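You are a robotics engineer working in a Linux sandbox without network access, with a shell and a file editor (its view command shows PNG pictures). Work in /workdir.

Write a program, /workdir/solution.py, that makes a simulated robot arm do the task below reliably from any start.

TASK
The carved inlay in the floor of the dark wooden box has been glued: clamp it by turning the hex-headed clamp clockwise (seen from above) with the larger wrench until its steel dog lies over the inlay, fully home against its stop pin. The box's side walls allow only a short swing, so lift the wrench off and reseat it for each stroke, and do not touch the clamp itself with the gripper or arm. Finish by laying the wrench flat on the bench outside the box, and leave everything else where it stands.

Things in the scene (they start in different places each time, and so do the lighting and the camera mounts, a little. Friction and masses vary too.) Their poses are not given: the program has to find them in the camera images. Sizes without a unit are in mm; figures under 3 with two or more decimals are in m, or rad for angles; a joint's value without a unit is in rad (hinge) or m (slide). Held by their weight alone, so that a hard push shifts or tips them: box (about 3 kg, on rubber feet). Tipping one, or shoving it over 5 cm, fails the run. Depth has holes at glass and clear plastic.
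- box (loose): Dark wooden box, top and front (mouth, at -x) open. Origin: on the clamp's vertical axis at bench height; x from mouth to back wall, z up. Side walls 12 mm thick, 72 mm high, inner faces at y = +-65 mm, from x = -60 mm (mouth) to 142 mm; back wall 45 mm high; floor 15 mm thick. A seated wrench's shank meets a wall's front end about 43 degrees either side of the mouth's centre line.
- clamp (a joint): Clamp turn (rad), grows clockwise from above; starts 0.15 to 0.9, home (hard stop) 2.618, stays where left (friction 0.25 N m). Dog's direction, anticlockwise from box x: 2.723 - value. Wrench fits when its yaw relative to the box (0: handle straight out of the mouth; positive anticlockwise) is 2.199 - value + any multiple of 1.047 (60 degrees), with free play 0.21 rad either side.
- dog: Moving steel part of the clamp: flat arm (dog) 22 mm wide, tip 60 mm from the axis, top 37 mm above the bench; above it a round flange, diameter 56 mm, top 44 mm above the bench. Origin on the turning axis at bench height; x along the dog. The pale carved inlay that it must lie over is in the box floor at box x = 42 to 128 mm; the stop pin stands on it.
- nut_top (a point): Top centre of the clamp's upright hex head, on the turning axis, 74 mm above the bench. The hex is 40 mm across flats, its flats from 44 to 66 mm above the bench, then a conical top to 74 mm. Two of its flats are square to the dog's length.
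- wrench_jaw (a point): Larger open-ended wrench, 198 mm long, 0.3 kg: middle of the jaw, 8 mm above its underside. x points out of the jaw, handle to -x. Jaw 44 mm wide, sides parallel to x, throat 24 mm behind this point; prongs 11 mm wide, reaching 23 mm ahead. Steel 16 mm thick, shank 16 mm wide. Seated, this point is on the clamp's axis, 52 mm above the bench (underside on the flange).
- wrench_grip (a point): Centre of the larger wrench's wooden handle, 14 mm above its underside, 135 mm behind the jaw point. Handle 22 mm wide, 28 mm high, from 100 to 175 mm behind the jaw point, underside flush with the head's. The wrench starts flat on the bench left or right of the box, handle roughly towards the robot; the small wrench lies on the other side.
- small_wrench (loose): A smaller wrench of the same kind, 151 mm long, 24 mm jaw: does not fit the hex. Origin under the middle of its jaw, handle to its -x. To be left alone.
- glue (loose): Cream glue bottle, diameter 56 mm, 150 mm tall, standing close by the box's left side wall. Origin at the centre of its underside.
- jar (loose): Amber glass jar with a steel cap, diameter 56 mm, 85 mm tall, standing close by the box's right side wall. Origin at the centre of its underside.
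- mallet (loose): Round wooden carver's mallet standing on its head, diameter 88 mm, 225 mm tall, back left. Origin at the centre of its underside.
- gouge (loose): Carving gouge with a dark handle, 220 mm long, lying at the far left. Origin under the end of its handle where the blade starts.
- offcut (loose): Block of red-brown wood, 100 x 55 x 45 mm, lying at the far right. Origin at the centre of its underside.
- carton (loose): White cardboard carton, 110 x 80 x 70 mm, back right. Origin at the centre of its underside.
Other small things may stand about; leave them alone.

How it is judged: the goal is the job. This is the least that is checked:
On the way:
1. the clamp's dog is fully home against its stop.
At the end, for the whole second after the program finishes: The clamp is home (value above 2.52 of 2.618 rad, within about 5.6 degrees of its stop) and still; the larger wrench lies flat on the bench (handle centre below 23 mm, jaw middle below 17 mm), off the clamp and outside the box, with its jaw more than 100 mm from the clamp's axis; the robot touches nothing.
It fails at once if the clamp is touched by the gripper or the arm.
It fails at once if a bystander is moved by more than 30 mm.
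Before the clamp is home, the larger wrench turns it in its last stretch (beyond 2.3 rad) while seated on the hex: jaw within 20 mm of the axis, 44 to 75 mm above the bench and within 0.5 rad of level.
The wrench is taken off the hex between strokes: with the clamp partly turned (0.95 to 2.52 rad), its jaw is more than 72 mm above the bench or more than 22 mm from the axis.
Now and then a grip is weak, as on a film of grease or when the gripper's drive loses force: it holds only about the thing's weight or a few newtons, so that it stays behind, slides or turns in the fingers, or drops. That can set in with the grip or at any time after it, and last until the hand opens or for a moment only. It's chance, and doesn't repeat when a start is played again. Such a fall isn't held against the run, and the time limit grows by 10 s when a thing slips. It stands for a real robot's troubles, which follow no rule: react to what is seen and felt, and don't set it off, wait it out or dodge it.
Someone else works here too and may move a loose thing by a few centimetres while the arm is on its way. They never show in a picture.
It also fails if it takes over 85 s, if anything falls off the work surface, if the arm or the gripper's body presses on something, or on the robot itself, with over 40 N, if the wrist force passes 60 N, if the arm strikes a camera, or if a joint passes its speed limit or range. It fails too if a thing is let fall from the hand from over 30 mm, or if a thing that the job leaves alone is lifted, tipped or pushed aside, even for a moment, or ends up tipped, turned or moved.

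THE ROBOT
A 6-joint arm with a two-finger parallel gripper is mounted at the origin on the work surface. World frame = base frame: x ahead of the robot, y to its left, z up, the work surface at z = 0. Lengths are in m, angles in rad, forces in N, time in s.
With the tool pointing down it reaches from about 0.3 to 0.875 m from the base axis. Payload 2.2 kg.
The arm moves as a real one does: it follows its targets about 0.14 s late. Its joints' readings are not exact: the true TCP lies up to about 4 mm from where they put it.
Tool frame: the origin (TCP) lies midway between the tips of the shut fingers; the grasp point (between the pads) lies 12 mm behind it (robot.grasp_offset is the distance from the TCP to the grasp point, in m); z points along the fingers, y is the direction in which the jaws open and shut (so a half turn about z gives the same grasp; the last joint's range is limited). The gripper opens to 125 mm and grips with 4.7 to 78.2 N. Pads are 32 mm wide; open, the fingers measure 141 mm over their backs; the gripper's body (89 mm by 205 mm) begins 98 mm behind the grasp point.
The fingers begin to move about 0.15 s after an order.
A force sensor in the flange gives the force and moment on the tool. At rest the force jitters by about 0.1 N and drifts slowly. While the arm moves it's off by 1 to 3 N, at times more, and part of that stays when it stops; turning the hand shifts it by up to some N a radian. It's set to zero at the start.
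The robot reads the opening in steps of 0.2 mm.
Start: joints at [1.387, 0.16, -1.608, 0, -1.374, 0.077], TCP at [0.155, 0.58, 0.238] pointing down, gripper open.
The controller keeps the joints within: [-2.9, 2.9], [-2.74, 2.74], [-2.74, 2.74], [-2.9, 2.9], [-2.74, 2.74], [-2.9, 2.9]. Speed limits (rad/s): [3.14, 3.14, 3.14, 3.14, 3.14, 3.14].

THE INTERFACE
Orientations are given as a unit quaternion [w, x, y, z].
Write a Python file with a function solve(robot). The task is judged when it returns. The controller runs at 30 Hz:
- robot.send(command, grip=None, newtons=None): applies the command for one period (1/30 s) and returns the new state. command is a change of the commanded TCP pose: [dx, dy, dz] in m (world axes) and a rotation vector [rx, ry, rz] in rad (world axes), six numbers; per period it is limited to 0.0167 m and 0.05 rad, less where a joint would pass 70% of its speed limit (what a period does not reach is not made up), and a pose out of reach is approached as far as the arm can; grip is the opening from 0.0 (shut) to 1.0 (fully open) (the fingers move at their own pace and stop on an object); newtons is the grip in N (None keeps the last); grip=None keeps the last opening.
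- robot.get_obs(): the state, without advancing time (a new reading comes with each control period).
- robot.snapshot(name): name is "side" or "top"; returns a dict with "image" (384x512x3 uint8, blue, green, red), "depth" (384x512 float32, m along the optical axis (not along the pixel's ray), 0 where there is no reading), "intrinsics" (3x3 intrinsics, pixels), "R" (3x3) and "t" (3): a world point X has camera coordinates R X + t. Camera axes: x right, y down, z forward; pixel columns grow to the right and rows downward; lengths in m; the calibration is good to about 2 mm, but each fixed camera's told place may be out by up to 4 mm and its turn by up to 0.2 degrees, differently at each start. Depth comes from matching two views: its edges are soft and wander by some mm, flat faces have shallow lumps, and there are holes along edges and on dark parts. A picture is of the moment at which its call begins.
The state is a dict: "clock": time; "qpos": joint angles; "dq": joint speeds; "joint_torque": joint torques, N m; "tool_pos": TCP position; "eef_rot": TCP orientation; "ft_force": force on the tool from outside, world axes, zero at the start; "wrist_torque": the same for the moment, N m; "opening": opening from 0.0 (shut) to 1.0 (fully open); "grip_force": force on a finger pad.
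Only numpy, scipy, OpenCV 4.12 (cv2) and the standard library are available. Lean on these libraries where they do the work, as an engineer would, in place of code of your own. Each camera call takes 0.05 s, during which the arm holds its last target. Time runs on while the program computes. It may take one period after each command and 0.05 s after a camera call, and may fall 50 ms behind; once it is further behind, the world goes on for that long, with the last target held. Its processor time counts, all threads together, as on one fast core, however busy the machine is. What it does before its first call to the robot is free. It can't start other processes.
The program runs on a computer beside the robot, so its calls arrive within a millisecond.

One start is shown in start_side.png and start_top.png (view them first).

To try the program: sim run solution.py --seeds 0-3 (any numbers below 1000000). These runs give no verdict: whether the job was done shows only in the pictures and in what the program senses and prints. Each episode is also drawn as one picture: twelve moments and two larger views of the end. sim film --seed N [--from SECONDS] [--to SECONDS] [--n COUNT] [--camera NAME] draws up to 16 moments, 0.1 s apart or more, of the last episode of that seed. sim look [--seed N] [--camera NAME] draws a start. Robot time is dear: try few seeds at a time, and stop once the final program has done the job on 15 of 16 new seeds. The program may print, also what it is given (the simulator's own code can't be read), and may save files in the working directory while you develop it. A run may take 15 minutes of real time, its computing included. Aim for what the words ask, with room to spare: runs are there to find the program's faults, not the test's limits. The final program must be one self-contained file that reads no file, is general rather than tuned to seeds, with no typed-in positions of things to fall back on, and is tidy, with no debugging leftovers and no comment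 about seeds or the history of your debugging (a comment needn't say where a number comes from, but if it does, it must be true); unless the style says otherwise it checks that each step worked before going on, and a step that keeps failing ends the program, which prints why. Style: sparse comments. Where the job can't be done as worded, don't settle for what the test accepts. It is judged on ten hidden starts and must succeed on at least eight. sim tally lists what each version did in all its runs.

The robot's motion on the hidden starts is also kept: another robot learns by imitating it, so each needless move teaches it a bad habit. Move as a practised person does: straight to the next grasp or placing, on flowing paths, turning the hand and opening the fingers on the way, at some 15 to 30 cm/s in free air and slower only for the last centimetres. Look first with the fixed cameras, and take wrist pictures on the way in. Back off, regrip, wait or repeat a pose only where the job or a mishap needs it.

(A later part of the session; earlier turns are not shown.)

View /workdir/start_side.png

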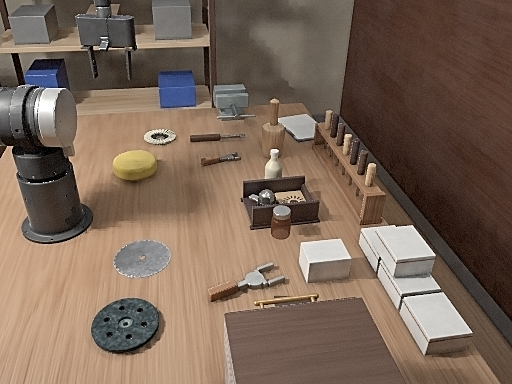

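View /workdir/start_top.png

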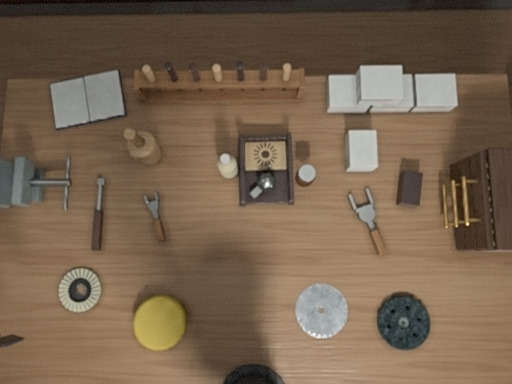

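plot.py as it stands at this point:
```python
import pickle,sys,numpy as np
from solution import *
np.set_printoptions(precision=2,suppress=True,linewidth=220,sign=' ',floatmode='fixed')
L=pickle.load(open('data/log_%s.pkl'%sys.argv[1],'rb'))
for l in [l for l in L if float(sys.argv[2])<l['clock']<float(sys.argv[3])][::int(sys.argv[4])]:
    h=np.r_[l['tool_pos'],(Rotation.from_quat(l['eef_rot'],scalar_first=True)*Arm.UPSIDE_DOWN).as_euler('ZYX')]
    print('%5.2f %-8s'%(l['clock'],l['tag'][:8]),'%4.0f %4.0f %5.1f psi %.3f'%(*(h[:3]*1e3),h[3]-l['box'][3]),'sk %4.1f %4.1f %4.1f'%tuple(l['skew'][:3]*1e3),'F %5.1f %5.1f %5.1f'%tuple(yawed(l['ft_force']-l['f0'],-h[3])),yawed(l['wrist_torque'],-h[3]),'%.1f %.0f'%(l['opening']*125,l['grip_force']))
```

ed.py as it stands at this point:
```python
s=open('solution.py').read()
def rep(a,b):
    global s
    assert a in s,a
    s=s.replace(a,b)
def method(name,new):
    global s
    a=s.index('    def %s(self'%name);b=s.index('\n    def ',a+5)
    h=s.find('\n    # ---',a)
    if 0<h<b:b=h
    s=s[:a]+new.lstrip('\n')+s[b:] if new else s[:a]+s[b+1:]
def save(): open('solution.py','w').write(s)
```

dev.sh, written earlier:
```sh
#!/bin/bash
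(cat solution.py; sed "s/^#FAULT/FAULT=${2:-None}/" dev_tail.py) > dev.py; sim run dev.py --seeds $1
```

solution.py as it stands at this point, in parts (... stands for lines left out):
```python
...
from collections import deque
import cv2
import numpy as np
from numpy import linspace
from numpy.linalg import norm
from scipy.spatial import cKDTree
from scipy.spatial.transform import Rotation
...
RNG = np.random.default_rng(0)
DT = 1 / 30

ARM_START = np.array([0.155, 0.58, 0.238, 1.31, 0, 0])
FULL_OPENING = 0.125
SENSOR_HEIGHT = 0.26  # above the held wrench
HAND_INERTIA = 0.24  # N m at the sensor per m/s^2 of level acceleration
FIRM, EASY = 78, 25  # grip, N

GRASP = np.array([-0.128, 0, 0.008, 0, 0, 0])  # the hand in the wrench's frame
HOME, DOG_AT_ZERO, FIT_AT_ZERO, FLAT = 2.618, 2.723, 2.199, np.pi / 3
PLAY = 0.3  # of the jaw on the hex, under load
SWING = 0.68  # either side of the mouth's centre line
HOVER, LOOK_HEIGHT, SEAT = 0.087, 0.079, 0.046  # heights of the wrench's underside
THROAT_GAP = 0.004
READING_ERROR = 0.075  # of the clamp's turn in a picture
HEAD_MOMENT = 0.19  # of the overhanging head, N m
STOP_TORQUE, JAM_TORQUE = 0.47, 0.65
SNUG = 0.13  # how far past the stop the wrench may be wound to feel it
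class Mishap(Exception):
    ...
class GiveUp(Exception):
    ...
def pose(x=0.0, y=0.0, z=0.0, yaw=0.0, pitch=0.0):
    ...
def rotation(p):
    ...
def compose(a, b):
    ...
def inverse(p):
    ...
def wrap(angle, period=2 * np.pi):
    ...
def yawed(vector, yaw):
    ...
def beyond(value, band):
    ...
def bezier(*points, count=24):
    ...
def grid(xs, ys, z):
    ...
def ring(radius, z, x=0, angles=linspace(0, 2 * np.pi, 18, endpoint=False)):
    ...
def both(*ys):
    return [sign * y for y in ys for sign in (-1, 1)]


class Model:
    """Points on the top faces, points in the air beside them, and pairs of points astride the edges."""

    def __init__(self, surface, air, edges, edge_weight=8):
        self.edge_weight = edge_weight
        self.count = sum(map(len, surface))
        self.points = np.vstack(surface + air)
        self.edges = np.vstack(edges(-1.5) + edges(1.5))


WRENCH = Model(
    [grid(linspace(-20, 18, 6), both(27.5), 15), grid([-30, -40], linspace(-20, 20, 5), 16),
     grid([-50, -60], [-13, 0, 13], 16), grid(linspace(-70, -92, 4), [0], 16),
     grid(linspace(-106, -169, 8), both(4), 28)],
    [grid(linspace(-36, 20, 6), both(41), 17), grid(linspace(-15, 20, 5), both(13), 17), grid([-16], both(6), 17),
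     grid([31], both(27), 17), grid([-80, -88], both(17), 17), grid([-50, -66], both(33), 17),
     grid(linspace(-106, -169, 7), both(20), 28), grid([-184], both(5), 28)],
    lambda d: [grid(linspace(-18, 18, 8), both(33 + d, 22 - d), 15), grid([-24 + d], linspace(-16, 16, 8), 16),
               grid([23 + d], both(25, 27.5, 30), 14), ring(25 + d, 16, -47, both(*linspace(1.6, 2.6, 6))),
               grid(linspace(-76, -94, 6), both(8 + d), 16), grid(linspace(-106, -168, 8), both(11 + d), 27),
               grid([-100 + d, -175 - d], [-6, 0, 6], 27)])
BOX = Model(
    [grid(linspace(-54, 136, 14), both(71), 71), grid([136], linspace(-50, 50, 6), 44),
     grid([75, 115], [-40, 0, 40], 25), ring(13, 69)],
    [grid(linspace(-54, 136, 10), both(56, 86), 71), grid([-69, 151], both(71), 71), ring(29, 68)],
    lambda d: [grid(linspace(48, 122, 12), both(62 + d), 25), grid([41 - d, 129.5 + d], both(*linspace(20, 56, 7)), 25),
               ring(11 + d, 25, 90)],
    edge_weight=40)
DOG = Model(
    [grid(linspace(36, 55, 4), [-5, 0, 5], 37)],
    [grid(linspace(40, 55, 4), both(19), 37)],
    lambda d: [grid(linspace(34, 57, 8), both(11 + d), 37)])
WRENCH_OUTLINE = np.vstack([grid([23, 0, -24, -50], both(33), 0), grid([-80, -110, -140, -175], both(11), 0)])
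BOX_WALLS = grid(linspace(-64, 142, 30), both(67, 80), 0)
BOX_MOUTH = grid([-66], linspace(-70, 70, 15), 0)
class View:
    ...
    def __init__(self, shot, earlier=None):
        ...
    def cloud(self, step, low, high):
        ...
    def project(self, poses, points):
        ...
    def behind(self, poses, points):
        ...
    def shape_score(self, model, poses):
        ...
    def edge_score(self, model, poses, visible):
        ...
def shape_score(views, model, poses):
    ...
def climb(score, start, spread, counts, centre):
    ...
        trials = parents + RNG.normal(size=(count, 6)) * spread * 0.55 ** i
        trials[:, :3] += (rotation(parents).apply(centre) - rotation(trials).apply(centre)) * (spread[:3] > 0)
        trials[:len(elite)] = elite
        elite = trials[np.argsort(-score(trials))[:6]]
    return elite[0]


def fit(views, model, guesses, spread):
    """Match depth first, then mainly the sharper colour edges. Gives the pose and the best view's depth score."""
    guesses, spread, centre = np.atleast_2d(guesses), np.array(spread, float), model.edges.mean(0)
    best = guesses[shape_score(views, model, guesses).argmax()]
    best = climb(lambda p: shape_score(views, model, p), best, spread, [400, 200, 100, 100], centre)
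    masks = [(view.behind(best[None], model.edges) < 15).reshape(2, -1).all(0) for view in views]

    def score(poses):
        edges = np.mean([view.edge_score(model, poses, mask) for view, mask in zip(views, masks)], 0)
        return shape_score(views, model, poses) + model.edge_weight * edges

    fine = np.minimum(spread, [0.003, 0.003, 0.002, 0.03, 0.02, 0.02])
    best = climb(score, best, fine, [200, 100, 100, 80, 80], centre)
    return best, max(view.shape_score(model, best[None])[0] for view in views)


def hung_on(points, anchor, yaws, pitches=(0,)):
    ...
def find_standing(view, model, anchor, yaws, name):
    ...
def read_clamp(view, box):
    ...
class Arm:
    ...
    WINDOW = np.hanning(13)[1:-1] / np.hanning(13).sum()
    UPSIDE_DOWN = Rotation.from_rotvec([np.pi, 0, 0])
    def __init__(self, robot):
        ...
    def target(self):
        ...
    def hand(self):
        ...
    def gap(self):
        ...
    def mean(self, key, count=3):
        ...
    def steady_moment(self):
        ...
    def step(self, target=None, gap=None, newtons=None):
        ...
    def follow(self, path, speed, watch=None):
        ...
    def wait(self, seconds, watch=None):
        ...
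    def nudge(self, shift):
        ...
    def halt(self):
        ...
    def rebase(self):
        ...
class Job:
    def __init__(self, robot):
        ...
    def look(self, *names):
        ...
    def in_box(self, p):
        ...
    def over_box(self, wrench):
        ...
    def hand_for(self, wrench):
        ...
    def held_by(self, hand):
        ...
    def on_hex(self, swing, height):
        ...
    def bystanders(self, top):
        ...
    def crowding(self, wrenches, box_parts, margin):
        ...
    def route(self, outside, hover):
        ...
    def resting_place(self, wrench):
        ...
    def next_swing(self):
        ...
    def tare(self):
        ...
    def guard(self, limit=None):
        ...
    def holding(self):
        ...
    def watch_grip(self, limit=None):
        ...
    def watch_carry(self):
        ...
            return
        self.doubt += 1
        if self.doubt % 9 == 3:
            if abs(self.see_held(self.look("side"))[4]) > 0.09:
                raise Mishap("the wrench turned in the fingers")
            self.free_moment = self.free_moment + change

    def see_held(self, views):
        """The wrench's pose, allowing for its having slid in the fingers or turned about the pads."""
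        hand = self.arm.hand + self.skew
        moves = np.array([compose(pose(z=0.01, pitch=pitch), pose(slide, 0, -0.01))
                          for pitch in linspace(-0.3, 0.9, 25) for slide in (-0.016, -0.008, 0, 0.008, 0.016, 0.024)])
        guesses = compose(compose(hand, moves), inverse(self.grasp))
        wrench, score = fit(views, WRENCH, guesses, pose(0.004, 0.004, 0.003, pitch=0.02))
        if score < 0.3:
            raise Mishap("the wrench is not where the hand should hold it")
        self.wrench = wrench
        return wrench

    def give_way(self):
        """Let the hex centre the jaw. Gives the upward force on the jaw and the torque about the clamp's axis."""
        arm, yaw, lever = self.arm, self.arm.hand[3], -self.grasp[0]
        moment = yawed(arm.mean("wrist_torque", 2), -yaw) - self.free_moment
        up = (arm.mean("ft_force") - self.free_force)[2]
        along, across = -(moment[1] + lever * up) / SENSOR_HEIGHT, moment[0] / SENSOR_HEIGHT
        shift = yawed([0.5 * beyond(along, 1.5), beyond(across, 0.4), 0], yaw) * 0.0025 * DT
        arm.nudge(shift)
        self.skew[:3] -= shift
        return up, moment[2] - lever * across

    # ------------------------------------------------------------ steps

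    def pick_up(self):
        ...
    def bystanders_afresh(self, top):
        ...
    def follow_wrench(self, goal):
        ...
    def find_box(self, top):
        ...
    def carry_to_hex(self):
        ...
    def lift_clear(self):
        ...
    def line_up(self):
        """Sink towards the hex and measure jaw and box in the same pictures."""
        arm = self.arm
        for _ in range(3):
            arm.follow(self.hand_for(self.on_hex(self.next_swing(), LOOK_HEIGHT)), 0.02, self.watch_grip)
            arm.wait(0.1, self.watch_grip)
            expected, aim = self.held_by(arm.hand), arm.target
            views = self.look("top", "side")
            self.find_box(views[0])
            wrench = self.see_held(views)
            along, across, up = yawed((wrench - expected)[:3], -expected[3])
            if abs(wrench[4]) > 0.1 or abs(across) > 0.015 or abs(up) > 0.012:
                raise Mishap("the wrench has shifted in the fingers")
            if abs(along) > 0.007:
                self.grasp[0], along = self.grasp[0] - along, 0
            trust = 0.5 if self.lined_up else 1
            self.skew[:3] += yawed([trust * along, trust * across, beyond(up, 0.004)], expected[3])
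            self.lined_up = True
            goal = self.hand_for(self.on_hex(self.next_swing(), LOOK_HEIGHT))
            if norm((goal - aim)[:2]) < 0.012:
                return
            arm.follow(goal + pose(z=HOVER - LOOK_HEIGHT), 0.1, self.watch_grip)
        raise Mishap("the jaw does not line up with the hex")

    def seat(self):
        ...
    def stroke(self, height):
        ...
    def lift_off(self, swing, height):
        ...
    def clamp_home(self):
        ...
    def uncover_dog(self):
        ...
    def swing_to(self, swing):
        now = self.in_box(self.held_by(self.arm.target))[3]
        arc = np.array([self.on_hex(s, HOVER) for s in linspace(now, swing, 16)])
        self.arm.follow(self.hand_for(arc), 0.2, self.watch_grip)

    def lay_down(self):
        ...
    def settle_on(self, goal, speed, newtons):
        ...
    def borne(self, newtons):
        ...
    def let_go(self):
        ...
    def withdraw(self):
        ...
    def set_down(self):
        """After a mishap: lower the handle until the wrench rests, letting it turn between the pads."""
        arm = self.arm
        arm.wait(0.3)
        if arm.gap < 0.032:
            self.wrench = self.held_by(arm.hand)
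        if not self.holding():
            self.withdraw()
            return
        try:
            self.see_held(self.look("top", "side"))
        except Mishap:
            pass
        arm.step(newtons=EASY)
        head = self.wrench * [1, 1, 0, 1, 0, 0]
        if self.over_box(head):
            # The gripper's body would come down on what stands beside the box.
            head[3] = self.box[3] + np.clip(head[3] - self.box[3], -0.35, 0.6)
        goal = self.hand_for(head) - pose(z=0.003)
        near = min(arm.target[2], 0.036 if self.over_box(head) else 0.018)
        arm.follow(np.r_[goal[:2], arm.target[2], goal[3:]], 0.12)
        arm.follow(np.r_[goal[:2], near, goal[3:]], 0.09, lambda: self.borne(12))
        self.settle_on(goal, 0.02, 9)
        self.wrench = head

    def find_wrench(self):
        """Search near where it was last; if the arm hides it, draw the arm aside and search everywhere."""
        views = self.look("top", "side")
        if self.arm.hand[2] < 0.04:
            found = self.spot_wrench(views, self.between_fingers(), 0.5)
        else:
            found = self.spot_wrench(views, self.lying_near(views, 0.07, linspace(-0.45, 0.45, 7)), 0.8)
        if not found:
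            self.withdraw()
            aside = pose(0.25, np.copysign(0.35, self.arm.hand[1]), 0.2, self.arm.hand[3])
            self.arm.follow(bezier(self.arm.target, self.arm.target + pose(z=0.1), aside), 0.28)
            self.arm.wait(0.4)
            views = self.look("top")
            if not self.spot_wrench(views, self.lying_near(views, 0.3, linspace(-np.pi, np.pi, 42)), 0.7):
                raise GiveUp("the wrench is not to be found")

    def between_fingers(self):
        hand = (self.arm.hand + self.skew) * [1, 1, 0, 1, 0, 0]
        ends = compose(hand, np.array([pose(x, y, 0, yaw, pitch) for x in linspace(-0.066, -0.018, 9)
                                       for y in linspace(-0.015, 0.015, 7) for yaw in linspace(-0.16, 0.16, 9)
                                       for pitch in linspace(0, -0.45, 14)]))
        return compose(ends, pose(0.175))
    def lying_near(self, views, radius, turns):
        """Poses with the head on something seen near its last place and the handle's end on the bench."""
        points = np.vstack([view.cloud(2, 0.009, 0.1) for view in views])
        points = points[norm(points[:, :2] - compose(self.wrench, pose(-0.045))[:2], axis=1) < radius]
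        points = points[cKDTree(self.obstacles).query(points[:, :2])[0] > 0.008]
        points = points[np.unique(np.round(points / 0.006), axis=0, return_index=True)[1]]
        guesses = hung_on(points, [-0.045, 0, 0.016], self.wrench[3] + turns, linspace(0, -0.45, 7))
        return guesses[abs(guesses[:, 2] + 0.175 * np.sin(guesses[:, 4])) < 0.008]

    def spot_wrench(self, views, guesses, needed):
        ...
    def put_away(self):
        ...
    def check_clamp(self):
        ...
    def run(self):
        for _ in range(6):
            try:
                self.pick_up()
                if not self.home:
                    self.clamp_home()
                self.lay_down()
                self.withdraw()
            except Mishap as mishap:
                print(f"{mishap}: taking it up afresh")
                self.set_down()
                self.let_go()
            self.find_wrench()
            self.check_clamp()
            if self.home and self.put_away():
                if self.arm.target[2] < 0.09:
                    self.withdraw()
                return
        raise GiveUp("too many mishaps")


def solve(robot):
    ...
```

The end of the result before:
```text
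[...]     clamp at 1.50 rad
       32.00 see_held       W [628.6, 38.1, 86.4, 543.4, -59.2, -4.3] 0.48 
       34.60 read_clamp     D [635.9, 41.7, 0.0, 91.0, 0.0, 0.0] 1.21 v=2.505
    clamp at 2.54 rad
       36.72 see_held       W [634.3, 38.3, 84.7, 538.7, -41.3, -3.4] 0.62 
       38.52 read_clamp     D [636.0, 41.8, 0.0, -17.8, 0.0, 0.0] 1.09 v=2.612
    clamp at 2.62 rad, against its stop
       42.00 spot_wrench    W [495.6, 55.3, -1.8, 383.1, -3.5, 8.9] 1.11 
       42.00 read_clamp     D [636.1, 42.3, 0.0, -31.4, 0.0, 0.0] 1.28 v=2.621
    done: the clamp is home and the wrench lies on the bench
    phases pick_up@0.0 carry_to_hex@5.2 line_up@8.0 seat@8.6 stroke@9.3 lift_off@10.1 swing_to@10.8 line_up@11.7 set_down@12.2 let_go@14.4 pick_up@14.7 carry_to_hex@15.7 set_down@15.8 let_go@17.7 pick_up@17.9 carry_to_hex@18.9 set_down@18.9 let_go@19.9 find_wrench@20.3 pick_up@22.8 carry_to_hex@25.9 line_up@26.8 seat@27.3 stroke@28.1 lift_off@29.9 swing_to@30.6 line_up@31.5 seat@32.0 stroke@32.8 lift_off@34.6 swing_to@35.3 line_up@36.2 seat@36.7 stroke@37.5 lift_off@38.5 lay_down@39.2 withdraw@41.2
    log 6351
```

```bash
cd /workdir; cat > t6.py <<'E'
from solution import *
import solution,pickle,sys
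def load(k):
    S=pickle.load(open(f'data/shots_{k}.pkl','rb'));L=pickle.load(open(f'data/log_{k}.pkl','rb'))
    top=View(S[0]['shot']);side=View(S[1]['shot']);b=L[0]['box']
    side.eye=side.eye-(fit([side],BOX,b,pose(.005,.005))[0]-b)[:3]
    for i,d in enumerate(S[:-1]):
        if d['tag']=='line_up' and d['name']=='top':
            l=[l for l in L if l['clock']>d['t']][0];n=[l for l in L if l['clock']>d['t']+1.4][0]
            h=np.r_[l['tool_pos'],(Rotation.from_quat(l['eef_rot'],scalar_first=True)*Arm.UPSIDE_DOWN).as_euler('ZYX')]
            yield [View(d['shot'],top),View(S[i+1]['shot'],side)],h,l,n,d['t']
if __name__=='__main__':
  rows=[]
  for k in sys.argv[1:]:
    for V,h,l,n,t in load(k):
        p=compose(h+n['skew'],inverse(GRASP));ims=[]
        w,sc=fit(V,WRENCH,p,pose(.004,.004,.003,pitch=.02));print(k,t,(p*1e3).round(1),(w*1e3).round(1),sc)
        for v in V:
            u,y,_=v.project(w[None],WRENCH.edges);u=u[0].reshape(2,-1).mean(0);y=y[0].reshape(2,-1).mean(0)
            x0,y0=int(u[:40].mean()-45),int(y[:40].mean()-28)
            for kind in(0,1):
                src=(v.colour**2).astype('u1') if kind==0 else cv2.applyColorMap(np.clip((v.depth-np.median(v.depth[y0+22:y0+34,x0+39:x0+51]))*1500+128,0,255).astype('u1'),cv2.COLORMAP_TURBO)
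                im=cv2.resize(src[y0:y0+60,x0:x0+80],None,fx=6,fy=6,interpolation=cv2.INTER_CUBIC if kind==0 else 0)
                for a,c in zip(u,y):cv2.circle(im,(int((a-x0+.5)*6),int((c-y0+.5)*6)),1,(0,255,0) if kind==0 else (0,0,0),-1)
                ims.append(im)
        rows.append(np.hstack(ims))
  cv2.imwrite('pics/z.png',np.vstack(rows[:6]))
E
python3 t6.py 6577 6512; python3 plot.py 6577 9.4 11.9 4; python3 plot.py 6577 15.3 18 6
```

View /workdir/pics/z.png

```text
6577 9.5 [657.5   6.3  81.1 325.1  -1.2   1.4] [654.8   5.8  81.1 325.1  -9.    1.4] 0.5967010719156927
6577 15.3167 [ 6.493e+02  3.600e+00  8.180e+01  4.544e+02 -1.300e+00  3.000e-01] [ 6.529e+02  7.900e+00  8.200e+01  4.544e+02 -9.000e+00  3.000e-01] 0.3972513140135341
6577 20.1333 [ 6.547e+02 -4.000e-01  8.180e+01  4.548e+02 -1.400e+00  4.000e-01] [ 6.576e+02  4.000e-01  8.360e+01  4.548e+02 -1.460e+01  4.000e-01] 0.3603509645925628
6512 9.5833 [ 648.6   34.1   81.2 -212.5   -0.7    0.9] [ 647.9   36.2   82.  -212.5    2.3    0.9] 0.5812549262583255
6512 13.5 [ 6.490e+02  3.340e+01  8.190e+01  5.613e+02 -1.500e+00  4.000e-01] [ 6.471e+02  3.890e+01  8.080e+01  5.613e+02 -3.100e+00  4.000e-01] 0.535295394580894
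6512 18.25 [ 6.491e+02  3.230e+01  8.170e+01  5.613e+02 -1.000e+00  3.000e-01] [ 6.495e+02  3.530e+01  8.200e+01  5.613e+02 -1.000e-01  3.000e-01] 0.7519034819497004
6512 22.9667 [ 6.491e+02  3.250e+01  8.170e+01  5.612e+02 -1.000e+00  4.000e-01] [ 6.480e+02  3.280e+01  8.380e+01  5.612e+02 -9.200e+00  4.000e-01] 0.6170490475840038
 9.43 line_up   531  -39  91.5 psi 0.545 sk  0.0  0.0  0.0 F  -0.7   0.7  -0.4 [ 0.03  0.19 -0.02] 21.6 78
 9.67 seat      532  -39  88.9 psi 0.540 sk  7.2 -5.6 -0.1 F   0.5  -0.2   0.0 [ 0.04  0.17 -0.02] 21.6 78
 9.80 seat      534  -39  88.2 psi 0.540 sk  7.2 -5.6 -0.1 F   0.8  -1.3   0.7 [ 0.00  0.06 -0.00] 21.6 78
 9.93 seat      529  -38  82.8 psi 0.540 sk  7.2 -5.6 -0.1 F  -0.6  -0.8   0.2 [ 0.06  0.23 -0.01] 21.6 78
10.07 seat      528  -37  77.0 psi 0.539 sk  7.2 -5.5 -0.1 F  -1.8  -3.1   3.8 [-0.81 -0.02 -0.42] 21.6 78
10.20 seat      531  -38  72.2 psi 0.536 sk  6.7 -4.2 -0.1 F  -0.1  -5.7   9.2 [-1.98 -0.99 -0.94] 21.6 78
10.33 seat      531  -39  71.2 psi 0.537 sk  5.9 -1.8 -0.1 F  -2.1  -6.9  10.5 [-2.13 -1.00 -1.03] 21.6 78
10.47 seat      532  -40  71.2 psi 0.541 sk  5.1  0.6 -0.1 F  -0.2  -5.2   7.9 [-1.52 -0.92 -0.73] 21.6 78
10.60 seat      531  -42  71.5 psi 0.544 sk  4.6  2.3 -0.1 F   0.7  -3.7   4.3 [-1.16 -0.76 -0.58] 21.6 78
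10.73 seat      529  -43  72.3 psi 0.545 sk  4.1  3.5 -0.1 F   0.3  -3.2   2.9 [-0.85 -0.57 -0.44] 21.6 78
10.87 seat      528  -44  72.7 psi 0.546 sk  3.8  4.3 -0.1 F  -0.3  -0.9   3.3 [-0.42 -0.34 -0.22] 21.6 78
11.00 seat      528  -44  71.9 psi 0.547 sk  3.7  4.6 -0.1 F  -0.3   0.7   6.7 [ 0.02 -0.66  0.05] 21.6 78
11.13 seat      526  -45  69.9 psi 0.544 sk  3.7  4.8 -0.1 F  -1.6  -0.3  -1.3 [-0.18  0.39 -0.14] 21.6 78
11.27 seat      528  -45  70.7 psi 0.545 sk  3.7  4.9 -0.1 F  -0.3   0.2  -0.0 [ 0.02  0.17 -0.02] 21.6 78
11.40 seat      530  -45  69.0 psi 0.544 sk  3.7  4.9 -0.1 F   0.1   0.5   0.1 [ 0.02  0.10 -0.01] 21.6 78
11.53 seat      531  -45  62.6 psi 0.544 sk  3.7  4.9 -0.1 F   0.1   0.4  -0.7 [ 0.03  0.16 -0.01] 21.6 78
11.67 stroke    529  -46  55.1 psi 0.542 sk  3.7  4.9 -0.1 F   0.5   0.2  -1.8 [ 0.04  0.19  0.01] 21.6 78
11.80 stroke    528  -44  53.8 psi 0.517 sk  3.7  4.9 -0.1 F   0.6  -0.2   0.6 [ 0.29  0.17  0.27] 21.6 78
15.32 line_up   536  -54  91.7 psi 0.667 sk  2.4 -3.0 -0.1 F  -0.6  -0.1   0.1 [ 0.07  0.18 -0.01] 21.6 78
15.62 seat      538  -53  87.9 psi 0.671 sk -2.3 -0.7 -0.1 F   0.2   0.7   1.6 [ 0.06  0.14 -0.02] 21.6 78
15.82 seat      541  -55  78.7 psi 0.670 sk -2.3 -0.7 -0.1 F  -0.6   0.8   0.6 [ 0.00  0.16 -0.03] 21.6 78
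16.02 seat      544  -56  70.4 psi 0.670 sk -2.3 -0.7 -0.1 F  -2.9  -1.8   3.2 [-0.29  0.72 -0.08] 21.6 78
16.22 seat      543  -56  61.0 psi 0.669 sk -2.5  0.0 -0.1 F  -0.5  -1.3   0.5 [-0.49  0.16 -0.26] 21.6 78
16.42 stroke    542  -56  54.3 psi 0.662 sk -2.9  0.8 -0.1 F  -0.1  -0.6   0.9 [-0.25  0.14 -0.09] 21.6 78
16.62 stroke    536  -46  52.9 psi 0.563 sk -3.0  0.9 -0.1 F   0.8  -1.8  -0.6 [-0.02  0.17 -0.03] 21.6 78
16.82 stroke    531  -24  53.4 psi 0.394 sk -3.0  1.1 -0.1 F  -0.1  -2.1   0.7 [-0.68  0.10 -0.08] 21.6 78
17.02 stroke    529   -1  53.5 psi 0.217 sk -3.1  2.1 -0.1 F   3.0  -0.4   0.6 [-0.36 -0.01  0.08] 21.6 78
17.22 stroke    531   22  53.4 psi 0.039 sk -3.2  2.4 -0.1 F   2.7   1.3   1.4 [ 0.07 -0.32  0.29] 21.6 78
17.42 stroke    537   45  53.3 psi -0.140 sk -3.2  2.4 -0.1 F   0.3   1.4   2.7 [ 0.09  0.04  0.29] 21.6 78
17.62 stroke    548   67  53.3 psi -0.320 sk -3.2  2.4 -0.1 F  -0.1   2.2   3.0 [ 0.14  0.05  0.28] 21.6 78
17.82 stroke    561   86  53.2 psi -0.500 sk -3.2  2.4 -0.1 F  -0.7   2.6   4.3 [ 0.17  0.04  0.27] 21.6 78
```

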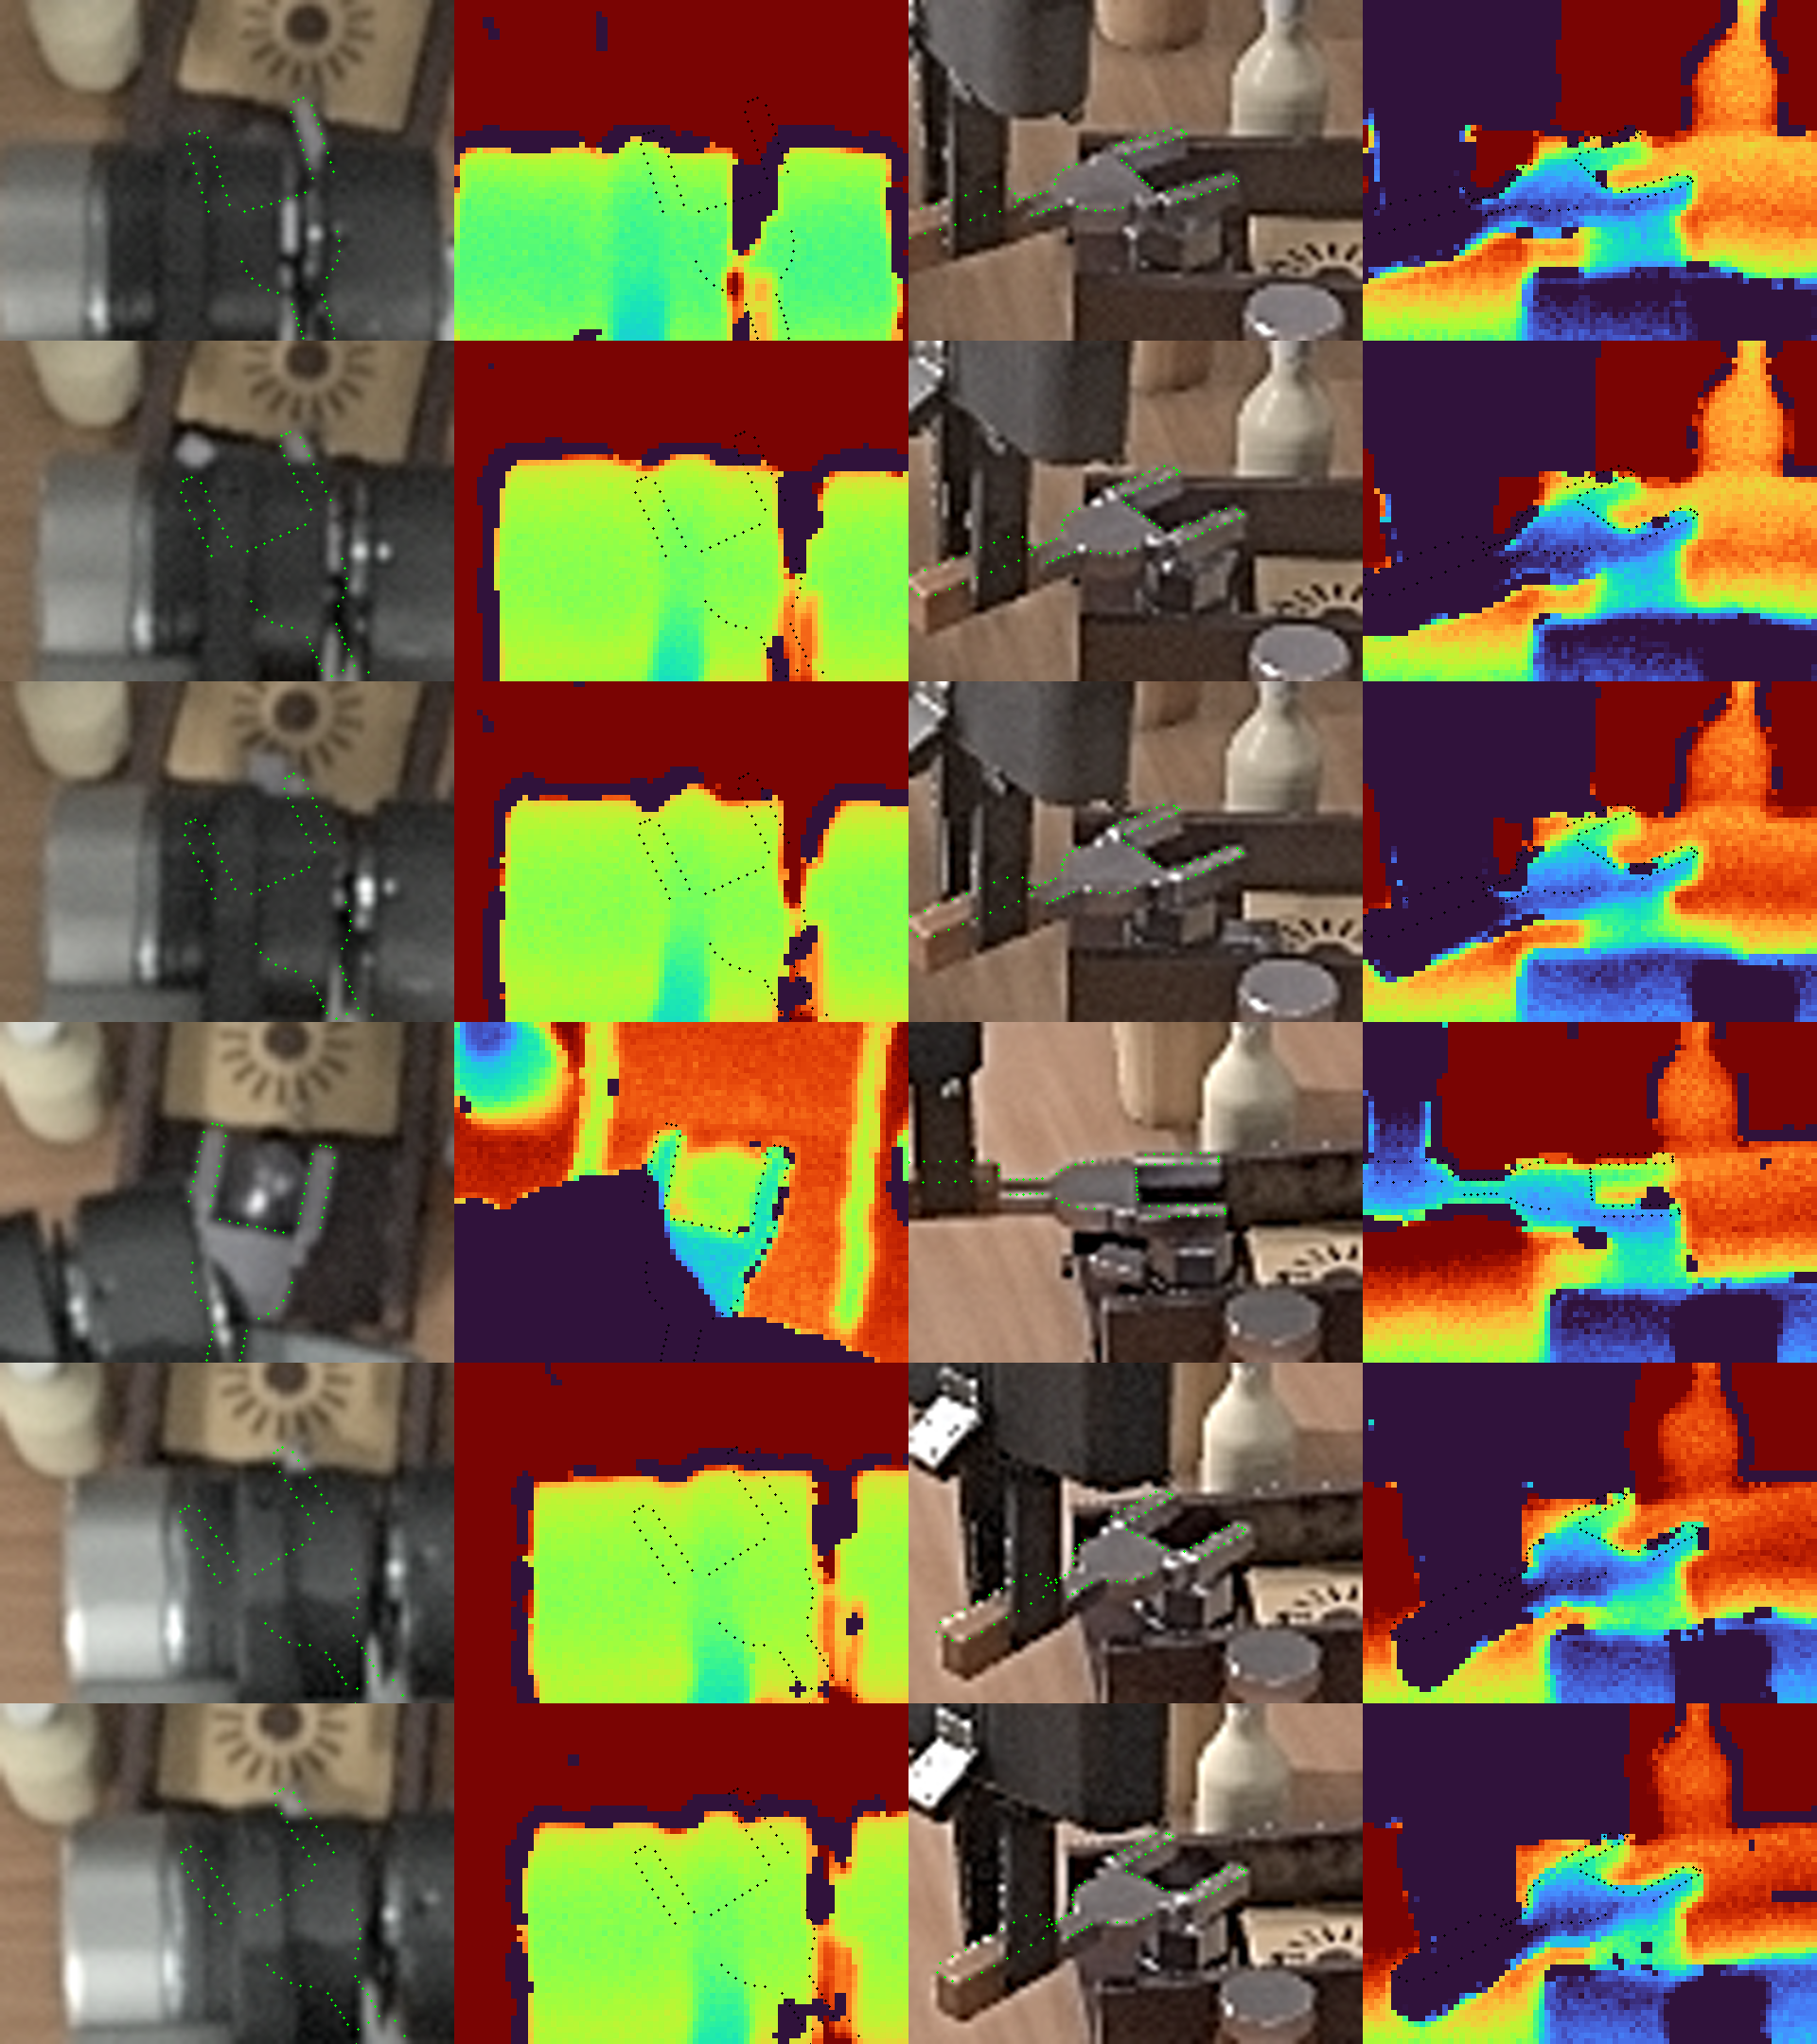

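```bash
cd /workdir; python3 - <<'E'
from ed import *
rep("def fit(views, model, guesses, spread):","def fit(views, model, guesses, spread, doubt=lambda poses: 0):")
rep("""    best = guesses[shape_score(views, model, guesses).argmax()]
    best = climb(lambda p: shape_score(views, model, p), best, spread, [400, 200, 100, 100], centre)
""","""
    def rough(poses):
        return shape_score(views, model, poses) - doubt(poses)

    best = climb(rough, guesses[rough(guesses).argmax()], spread, [400, 200, 100, 100], centre)
""")
rep("return shape_score(views, model, poses) + model.edge_weight * edges","return rough(poses) + model.edge_weight * edges")
method('see_held','''
    def see_held(self, views):
        """The wrench's pose, allowing for its having slid in the fingers or turned about the pads."""
        hand = self.arm.hand + self.skew
        expected = compose(hand, inverse(self.grasp))
        moves = np.array([pose(slide, 0, 0.01, pitch=pitch)
                          for pitch in linspace(-0.3, 0.9, 25) for slide in linspace(-0.024, 0.024, 7)])
        guesses = compose(compose(hand, moves), compose(pose(z=-0.01), inverse(self.grasp)))

        def doubt(poses):
            along, across, up = yawed(poses[:, :3] - expected[:3], -hand[3]).T
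            slip = (along / 0.005) ** 2 + (up / 0.002) ** 2 + ((poses[:, 4] - expected[4]) / 0.02) ** 2
            return 0.05 * ((across / 0.0025) ** 2 + np.log1p(np.minimum(slip, 8)))

        wrench, score = fit(views, WRENCH, guesses, pose(0.004, 0.004, 0.003, pitch=0.02), doubt)
        if score < 0.2:
            raise Mishap("the wrench is not where the hand should hold it")
        self.wrench = wrench
        return wrench
''')
save()
E
cat > t7.py <<'E'
from t6 import *
import glob,types,time
np.set_printoptions(precision=1,suppress=True,linewidth=200)
for f in sorted(glob.glob('data/shots_*')):
  k=f[-8:-4]
  for V,h,l,n,t in load(k):
    o=[]
    for wt in(8,20):
      WRENCH.edge_weight=wt;r=[]
      for i in range(4):
        j=Job.__new__(Job);j.arm=types.SimpleNamespace(hand=h);j.skew=np.zeros(6);j.grasp=GRASP
        t0=time.time();w=j.see_held(V);t0=time.time()-t0;e=j.held_by(h);r.append([*yawed((w-e)[:3],-h[3]),w[4]])
      o+=[np.mean(r,0)*1e3,np.ptp(r,axis=0)*1e3,'|']
    print(k,'%5.1f'%t,*o,'contact %.1f'%(yawed(n['skew'][:3],-h[3])[1]*1e3),'%.2f'%max(v.shape_score(WRENCH,w[None])[0] for v in V),round(t0*1e3))
E
python3 t7.py
```

```text
6316   7.9 [-2.7  2.2 -0.8 -1.3] [0.3 0.5 0.4 6.3] | [-2.9  2.2 -0.6 -2.1] [0.4 0.5 0.5 8. ] | contact 2.2 0.58 19
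6316  12.2 [-12.4   0.4 -27.1 204.3] [ 3.4  1.8  1.7 30.4] | [-12.6   0.1 -26.8 202.4] [ 4.8  0.8  3.4 35.2] | contact 4.0 0.70 20
6316  21.8 [ -2.4   4.1   3.6 -17.3] [ 1.5  0.1  0.3 23.8] | [ -3.1   4.1   3.4 -17.8] [0.4 0.4 0.5 6.6] | contact 4.5 0.68 20
6316  26.1 [ -3.7   3.    4.8 -21.8] [0.5 0.6 0.8 1.7] | [ -3.9   3.2   5.1 -23.2] [1.7 1.3 1.3 5.4] | contact 5.4 0.60 19
6351   8.6 [-2.3 -1.4 -1.4 -8.3] [0.6 0.5 0.3 4.3] | [ -2.   -1.3  -1.3 -11.7] [0.3 0.4 0.7 6. ] | contact -1.3 0.75 20
6351  12.2 [ -8.2   0.2 -32.2 229.3] [2.8 1.5 1.7 1.8] | [-11.2  -0.8 -30.5 233.1] [ 5.7  1.8  3.7 16.7] | contact 0.8 0.22 21
6512   9.6 [0.1 0.6 1.  4.5] [0.2 0.5 0.5 4.4] | [0.2 0.6 1.2 5.4] [0.3 0.2 0.6 7.1] | contact -0.8 0.51 19
6512  13.5 [1.6 1.4 1.  1.2] [4.7 1.3 0.5 3.6] | [-0.2  1.5  1.6 -0.4] [1.7 1.5 1.6 1.8] | contact -0.4 0.53 20
6512  18.2 [ 2.   0.9  1.6 -6.5] [0.3 0.7 0.2 3.4] | [ 1.8  0.7  1.9 -6.7] [1.2 1.2 1.2 5.5] | contact -0.3 0.68 19
6512  23.0 [ 2.3  0.4  1.8 -4.6] [1.1 0.6 0.5 9.6] | [ 1.7  0.4  2.2 -5. ] [0.9 1.4 0.9 4.8] | contact -0.3 0.59 18
6577   9.5 [ 1.6  2.9  0.1 -8.4] [1.5 1.  0.4 1.3] | [ 2.2  3.6 -0.3 -6.6] [1.  1.  1.  1.2] | contact 3.1 0.57 19
6577  15.3 [  0.6   2.4   1.5 -13.2] [ 1.4  0.3  1.  15.1] | [ 0.8  2.8  1.4 -9.7] [2.  1.  1.3 7.5] | contact 2.1 0.36 20
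6577  20.1 [ 1.8  2.6  1.  -6.9] [2.8 1.5 0.7 7.7] | [ 2.5  2.8  1.2 -8.7] [2.3 2.4 1.8 4.1] | contact 3.2 0.29 20
```

```bash
cd /workdir; python3 - <<'E'
from ed import *
rep("edge_weight=8","edge_weight=12")
rep("if score < 0.2:","if score < 0.1:")
rep("""                self.grasp[0], along = self.grasp[0] - along, 0
""","""                self.grasp[0], along = self.grasp[0] - along, 0
                if not -0.166 < self.grasp[0] < -0.116:
                    raise Mishap("the fingers are too near an end of the handle")
""")
rep("self.arm.follow(self.hand_for(arc), 0.2, self.watch_grip)","self.arm.follow(self.hand_for(arc), 0.2, self.watch_carry)")
rep("""        self.wrench = head

""","""        rise = np.clip(self.wrench[2], 0, SEAT) if self.over_box(head) else 0
        end = compose((arm.hand + self.skew) * [1, 1, 0, 1, 0, 0], pose(-LENGTH - self.grasp[0]))
        self.wrench = compose(end + pose(pitch=-np.arcsin(rise / LENGTH)), pose(LENGTH))

""")
rep("GRASP = np","LENGTH = 0.175  # from the jaw's middle to the handle's end\nGRASP = np")
rep("guesses[:, 2] + 0.175 * np.sin","guesses[:, 2] + LENGTH * np.sin")
method('between_fingers','')
method('find_wrench','''
    def find_wrench(self):
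        """Search near where it was last; if the arm hides it, draw the arm aside and search everywhere."""
        views = self.look("top", "side")
        if self.arm.hand[2] < 0.05:  # just set down: it is between the fingers even if the hand hides it
            self.spot_wrench(views, self.wrench[None], 0.75)
        elif not self.spot_wrench(views, self.lying_near(views, 0.07, linspace(-0.45, 0.45, 7)), 0.8):
            self.withdraw()
            aside = pose(0.25, np.copysign(0.35, self.arm.hand[1]), 0.2, self.arm.hand[3])
            self.arm.follow(bezier(self.arm.target, self.arm.target + pose(z=0.1), aside), 0.28)
            self.arm.wait(0.4)
            views = self.look("top")
            if not self.spot_wrench(views, self.lying_near(views, 0.3, linspace(-np.pi, np.pi, 42)), 0.7):
                raise GiveUp("the wrench is not to be found")
''')
save()
E
rm data/log* data/shots*
F='grep -v -E "find_box|__init__|find_standing|drawn|^1 run|printed|read_clamp"'
(./dev.sh 7 "('swing_to',0,.5,99,'weak')" 55; ./dev.sh 8 "('stroke',0,1.5,.8,'drop')" 55; ./dev.sh 9 "('line_up',0,-.0,99,'weak')" 55;./dev.sh 10 "('lay_down',0,.35,99,'weak')" 55; ./dev.sh 11 "('carry_to_hex',0,1.3,.8,'drop')" 55) | eval $F
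```

```text
seed 7: stopped at 8.66 s: the program stopped with an error, or used up its computing time (8.66 s, 0.06 s of it while the program computed)
  peaks (forces smoothed over 0.04 s; joint_speed as a share of its limit): {'wrist_N': 4.64, 'joint_speed': 0.28}
    Traceback (most recent call last):
      File "/workdir/dev.py", line 841, in solve
        try:_solve(P)
            ~~~~~~^^^
      File "/workdir/dev.py", line 793, in solve
        Job(robot).run()
        ~~~~~~~~~~~~~~^^
      File "/workdir/dev.py", line 775, in run
        self.clamp_home()
        ~~~~~~~~~~~~~~~^^
      File "/workdir/dev.py", line 633, in clamp_home
        self.line_up()
        ~~~~~~~~~~~~^^
      File "/workdir/dev.py", line 561, in line_up
        wrench = self.see_held(views)
      File "/workdir/dev.py", line 463, in see_held
        wrench, score = fit(views, WRENCH, guesses, pose(0.004, 0.004, 0.003, pitch=0.02), doubt)
                        ~~~^^^^^^^^^^^^^^^^^^^^^^^^^^^^^^^^^^^^^^^^^^^^^^^^^^^^^^^^^^^^^^^^^^^^^^
    TypeError: fit() takes 4 positional arguments but 5 were given
       4.06 follow_wrench  W [561.2, -318.4, 0.0, 248.2, 0.0, 0.0] 1.21 
    phases pick_up@0.0 carry_to_hex@5.2 line_up@8.0
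    log 6351
seed 8: stopped at 6.38 s: the program stopped with an error, or used up its computing time (6.38 s, 0.05 s of it while the program computed)
  peaks (forces smoothed over 0.04 s; joint_speed as a share of its limit): {'wrist_N': 5.18, 'joint_speed': 0.36}; upsets: ['wrench was moved 16 mm at 1.8 s']
    Traceback (most recent call last):
      File "/workdir/dev.py", line 841, in solve
        try:_solve(P)
            ~~~~~~^^^
      File "/workdir/dev.py", line 793, in solve
        Job(robot).run()
        ~~~~~~~~~~~~~~^^
      File "/workdir/dev.py", line 775, in run
        self.clamp_home()
        ~~~~~~~~~~~~~~~^^
      File "/workdir/dev.py", line 633, in clamp_home
        self.line_up()
        ~~~~~~~~~~~~^^
      File "/workdir/dev.py", line 561, in line_up
        wrench = self.see_held(views)
      File "/workdir/dev.py", line 463, in see_held
        wrench, score = fit(views, WRENCH, guesses, pose(0.004, 0.004, 0.003, pitch=0.02), doubt)
                        ~~~^^^^^^^^^^^^^^^^^^^^^^^^^^^^^^^^^^^^^^^^^^^^^^^^^^^^^^^^^^^^^^^^^^^^^^
    TypeError: fit() takes 4 positional arguments but 5 were given
       2.02 follow_wrench  W [571.2, 307.2, 0.0, -320.9, 0.0, 0.0] 0.86 
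    phases pick_up@0.0 carry_to_hex@3.2 line_up@5.8
    log 6205
seed 9: stopped at 7.45 s: the program stopped with an error, or used up its computing time (7.45 s, 0.05 s of it while the program computed)
  peaks (forces smoothed over 0.04 s; joint_speed as a share of its limit): {'wrist_N': 7.91, 'joint_speed': 0.27}; upsets: ['wrench was moved 22 mm at 3.5 s']
    Traceback (most recent call last):
      File "/workdir/dev.py", line 841, in solve
        try:_solve(P)
            ~~~~~~^^^
      File "/workdir/dev.py", line 793, in solve
        Job(robot).run()
        ~~~~~~~~~~~~~~^^
      File "/workdir/dev.py", line 775, in run
        self.clamp_home()
        ~~~~~~~~~~~~~~~^^
      File "/workdir/dev.py", line 633, in clamp_home
        self.line_up()
        ~~~~~~~~~~~~^^
      File "/workdir/dev.py", line 561, in line_up
        wrench = self.see_held(views)
      File "/workdir/dev.py", line 463, in see_held
        wrench, score = fit(views, WRENCH, guesses, pose(0.004, 0.004, 0.003, pitch=0.02), doubt)
                        ~~~^^^^^^^^^^^^^^^^^^^^^^^^^^^^^^^^^^^^^^^^^^^^^^^^^^^^^^^^^^^^^^^^^^^^^^
    TypeError: fit() takes 4 positional arguments but 5 were given
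       3.78 follow_wrench  W [549.7, -316.2, 0.0, -374.1, 0.0, 0.0] 1.27 
    FAULT at 6.85
    phases pick_up@0.0 carry_to_hex@5.0 line_up@6.8
    log 6607
seed 10: stopped at 6.22 s: the program stopped with an error, or used up its computing time (6.22 s, 0.06 s of it while the program computed)
  peaks (forces smoothed over 0.04 s; joint_speed as a share of its limit): {'wrist_N': 4.69, 'joint_speed': 0.24}
    Traceback (most recent call last):
      File "/workdir/dev.py", line 841, in solve
        try:_solve(P)
            ~~~~~~^^^
      File "/workdir/dev.py", line 793, in solve
        Job(robot).run()
        ~~~~~~~~~~~~~~^^
      File "/workdir/dev.py", line 775, in run
        self.clamp_home()
        ~~~~~~~~~~~~~~~^^
      File "/workdir/dev.py", line 633, in clamp_home
        self.line_up()
        ~~~~~~~~~~~~^^
      File "/workdir/dev.py", line 561, in line_up
        wrench = self.see_held(views)
      File "/workdir/dev.py", line 463, in see_held
        wrench, score = fit(views, WRENCH, guesses, pose(0.004, 0.004, 0.003, pitch=0.02), doubt)
                        ~~~^^^^^^^^^^^^^^^^^^^^^^^^^^^^^^^^^^^^^^^^^^^^^^^^^^^^^^^^^^^^^^^^^^^^^^
    TypeError: fit() takes 4 positional arguments but 5 were given
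       1.99 follow_wrench  W [544.3, 309.9, 0.0, -70.7, 0.0, 0.0] 1.01 
    phases pick_up@0.0 carry_to_hex@3.1 line_up@5.6
    log 6615
seed 11: stopped at 4.91 s: the program stopped with an error, or used up its computing time (4.91 s, 0.06 s of it while the program computed)
  peaks (forces smoothed over 0.04 s; joint_speed as a share of its limit): {'wrist_N': 4.77, 'joint_speed': 0.18}
    Traceback (most recent call last):
      File "/workdir/dev.py", line 841, in solve
        try:_solve(P)
            ~~~~~~^^^
      File "/workdir/dev.py", line 793, in solve
        Job(robot).run()
        ~~~~~~~~~~~~~~^^
      File "/workdir/dev.py", line 775, in run
        self.clamp_home()
        ~~~~~~~~~~~~~~~^^
      File "/workdir/dev.py", line 631, in clamp_home
        self.carry_to_hex()
        ~~~~~~~~~~~~~~~~~^^
      File "/workdir/dev.py", line 543, in carry_to_hex
        self.arm.follow(self.hand_for(self.route(self.wrench * [1, 1, 1, 1, 0, 0], hover)), 0.22, self.watch_carry)
        ~~~~~~~~~~~~~~~^^^^^^^^^^^^^^^^^^^^^^^^^^^^^^^^^^^^^^^^^^^^^^^^^^^^^^^^^^^^^^^^^^^^^^^^^^^^^^^^^^^^^^^^^^^^
      File "/workdir/dev.py", line 303, in follow
        if watch and watch():
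                     ~~~~~^^
      File "/workdir/dev.py", line 446, in watch_carry
        if abs(self.see_held(self.look("side"))[4]) > 0.09:
               ~~~~~~~~~~~~~^^^^^^^^^^^^^^^^^^^
      File "/workdir/dev.py", line 463, in see_held
        wrench, score = fit(views, WRENCH, guesses, pose(0.004, 0.004, 0.003, pitch=0.02), doubt)
                        ~~~^^^^^^^^^^^^^^^^^^^^^^^^^^^^^^^^^^^^^^^^^^^^^^^^^^^^^^^^^^^^^^^^^^^^^^
    TypeError: fit() takes 4 positional arguments but 5 were given
       2.33 follow_wrench  W [590.7, 278.1, 0.0, 351.9, 0.0, 0.0] 0.93 
    FAULT at 4.76
    phases pick_up@0.0 carry_to_hex@3.5
    log 6051
```

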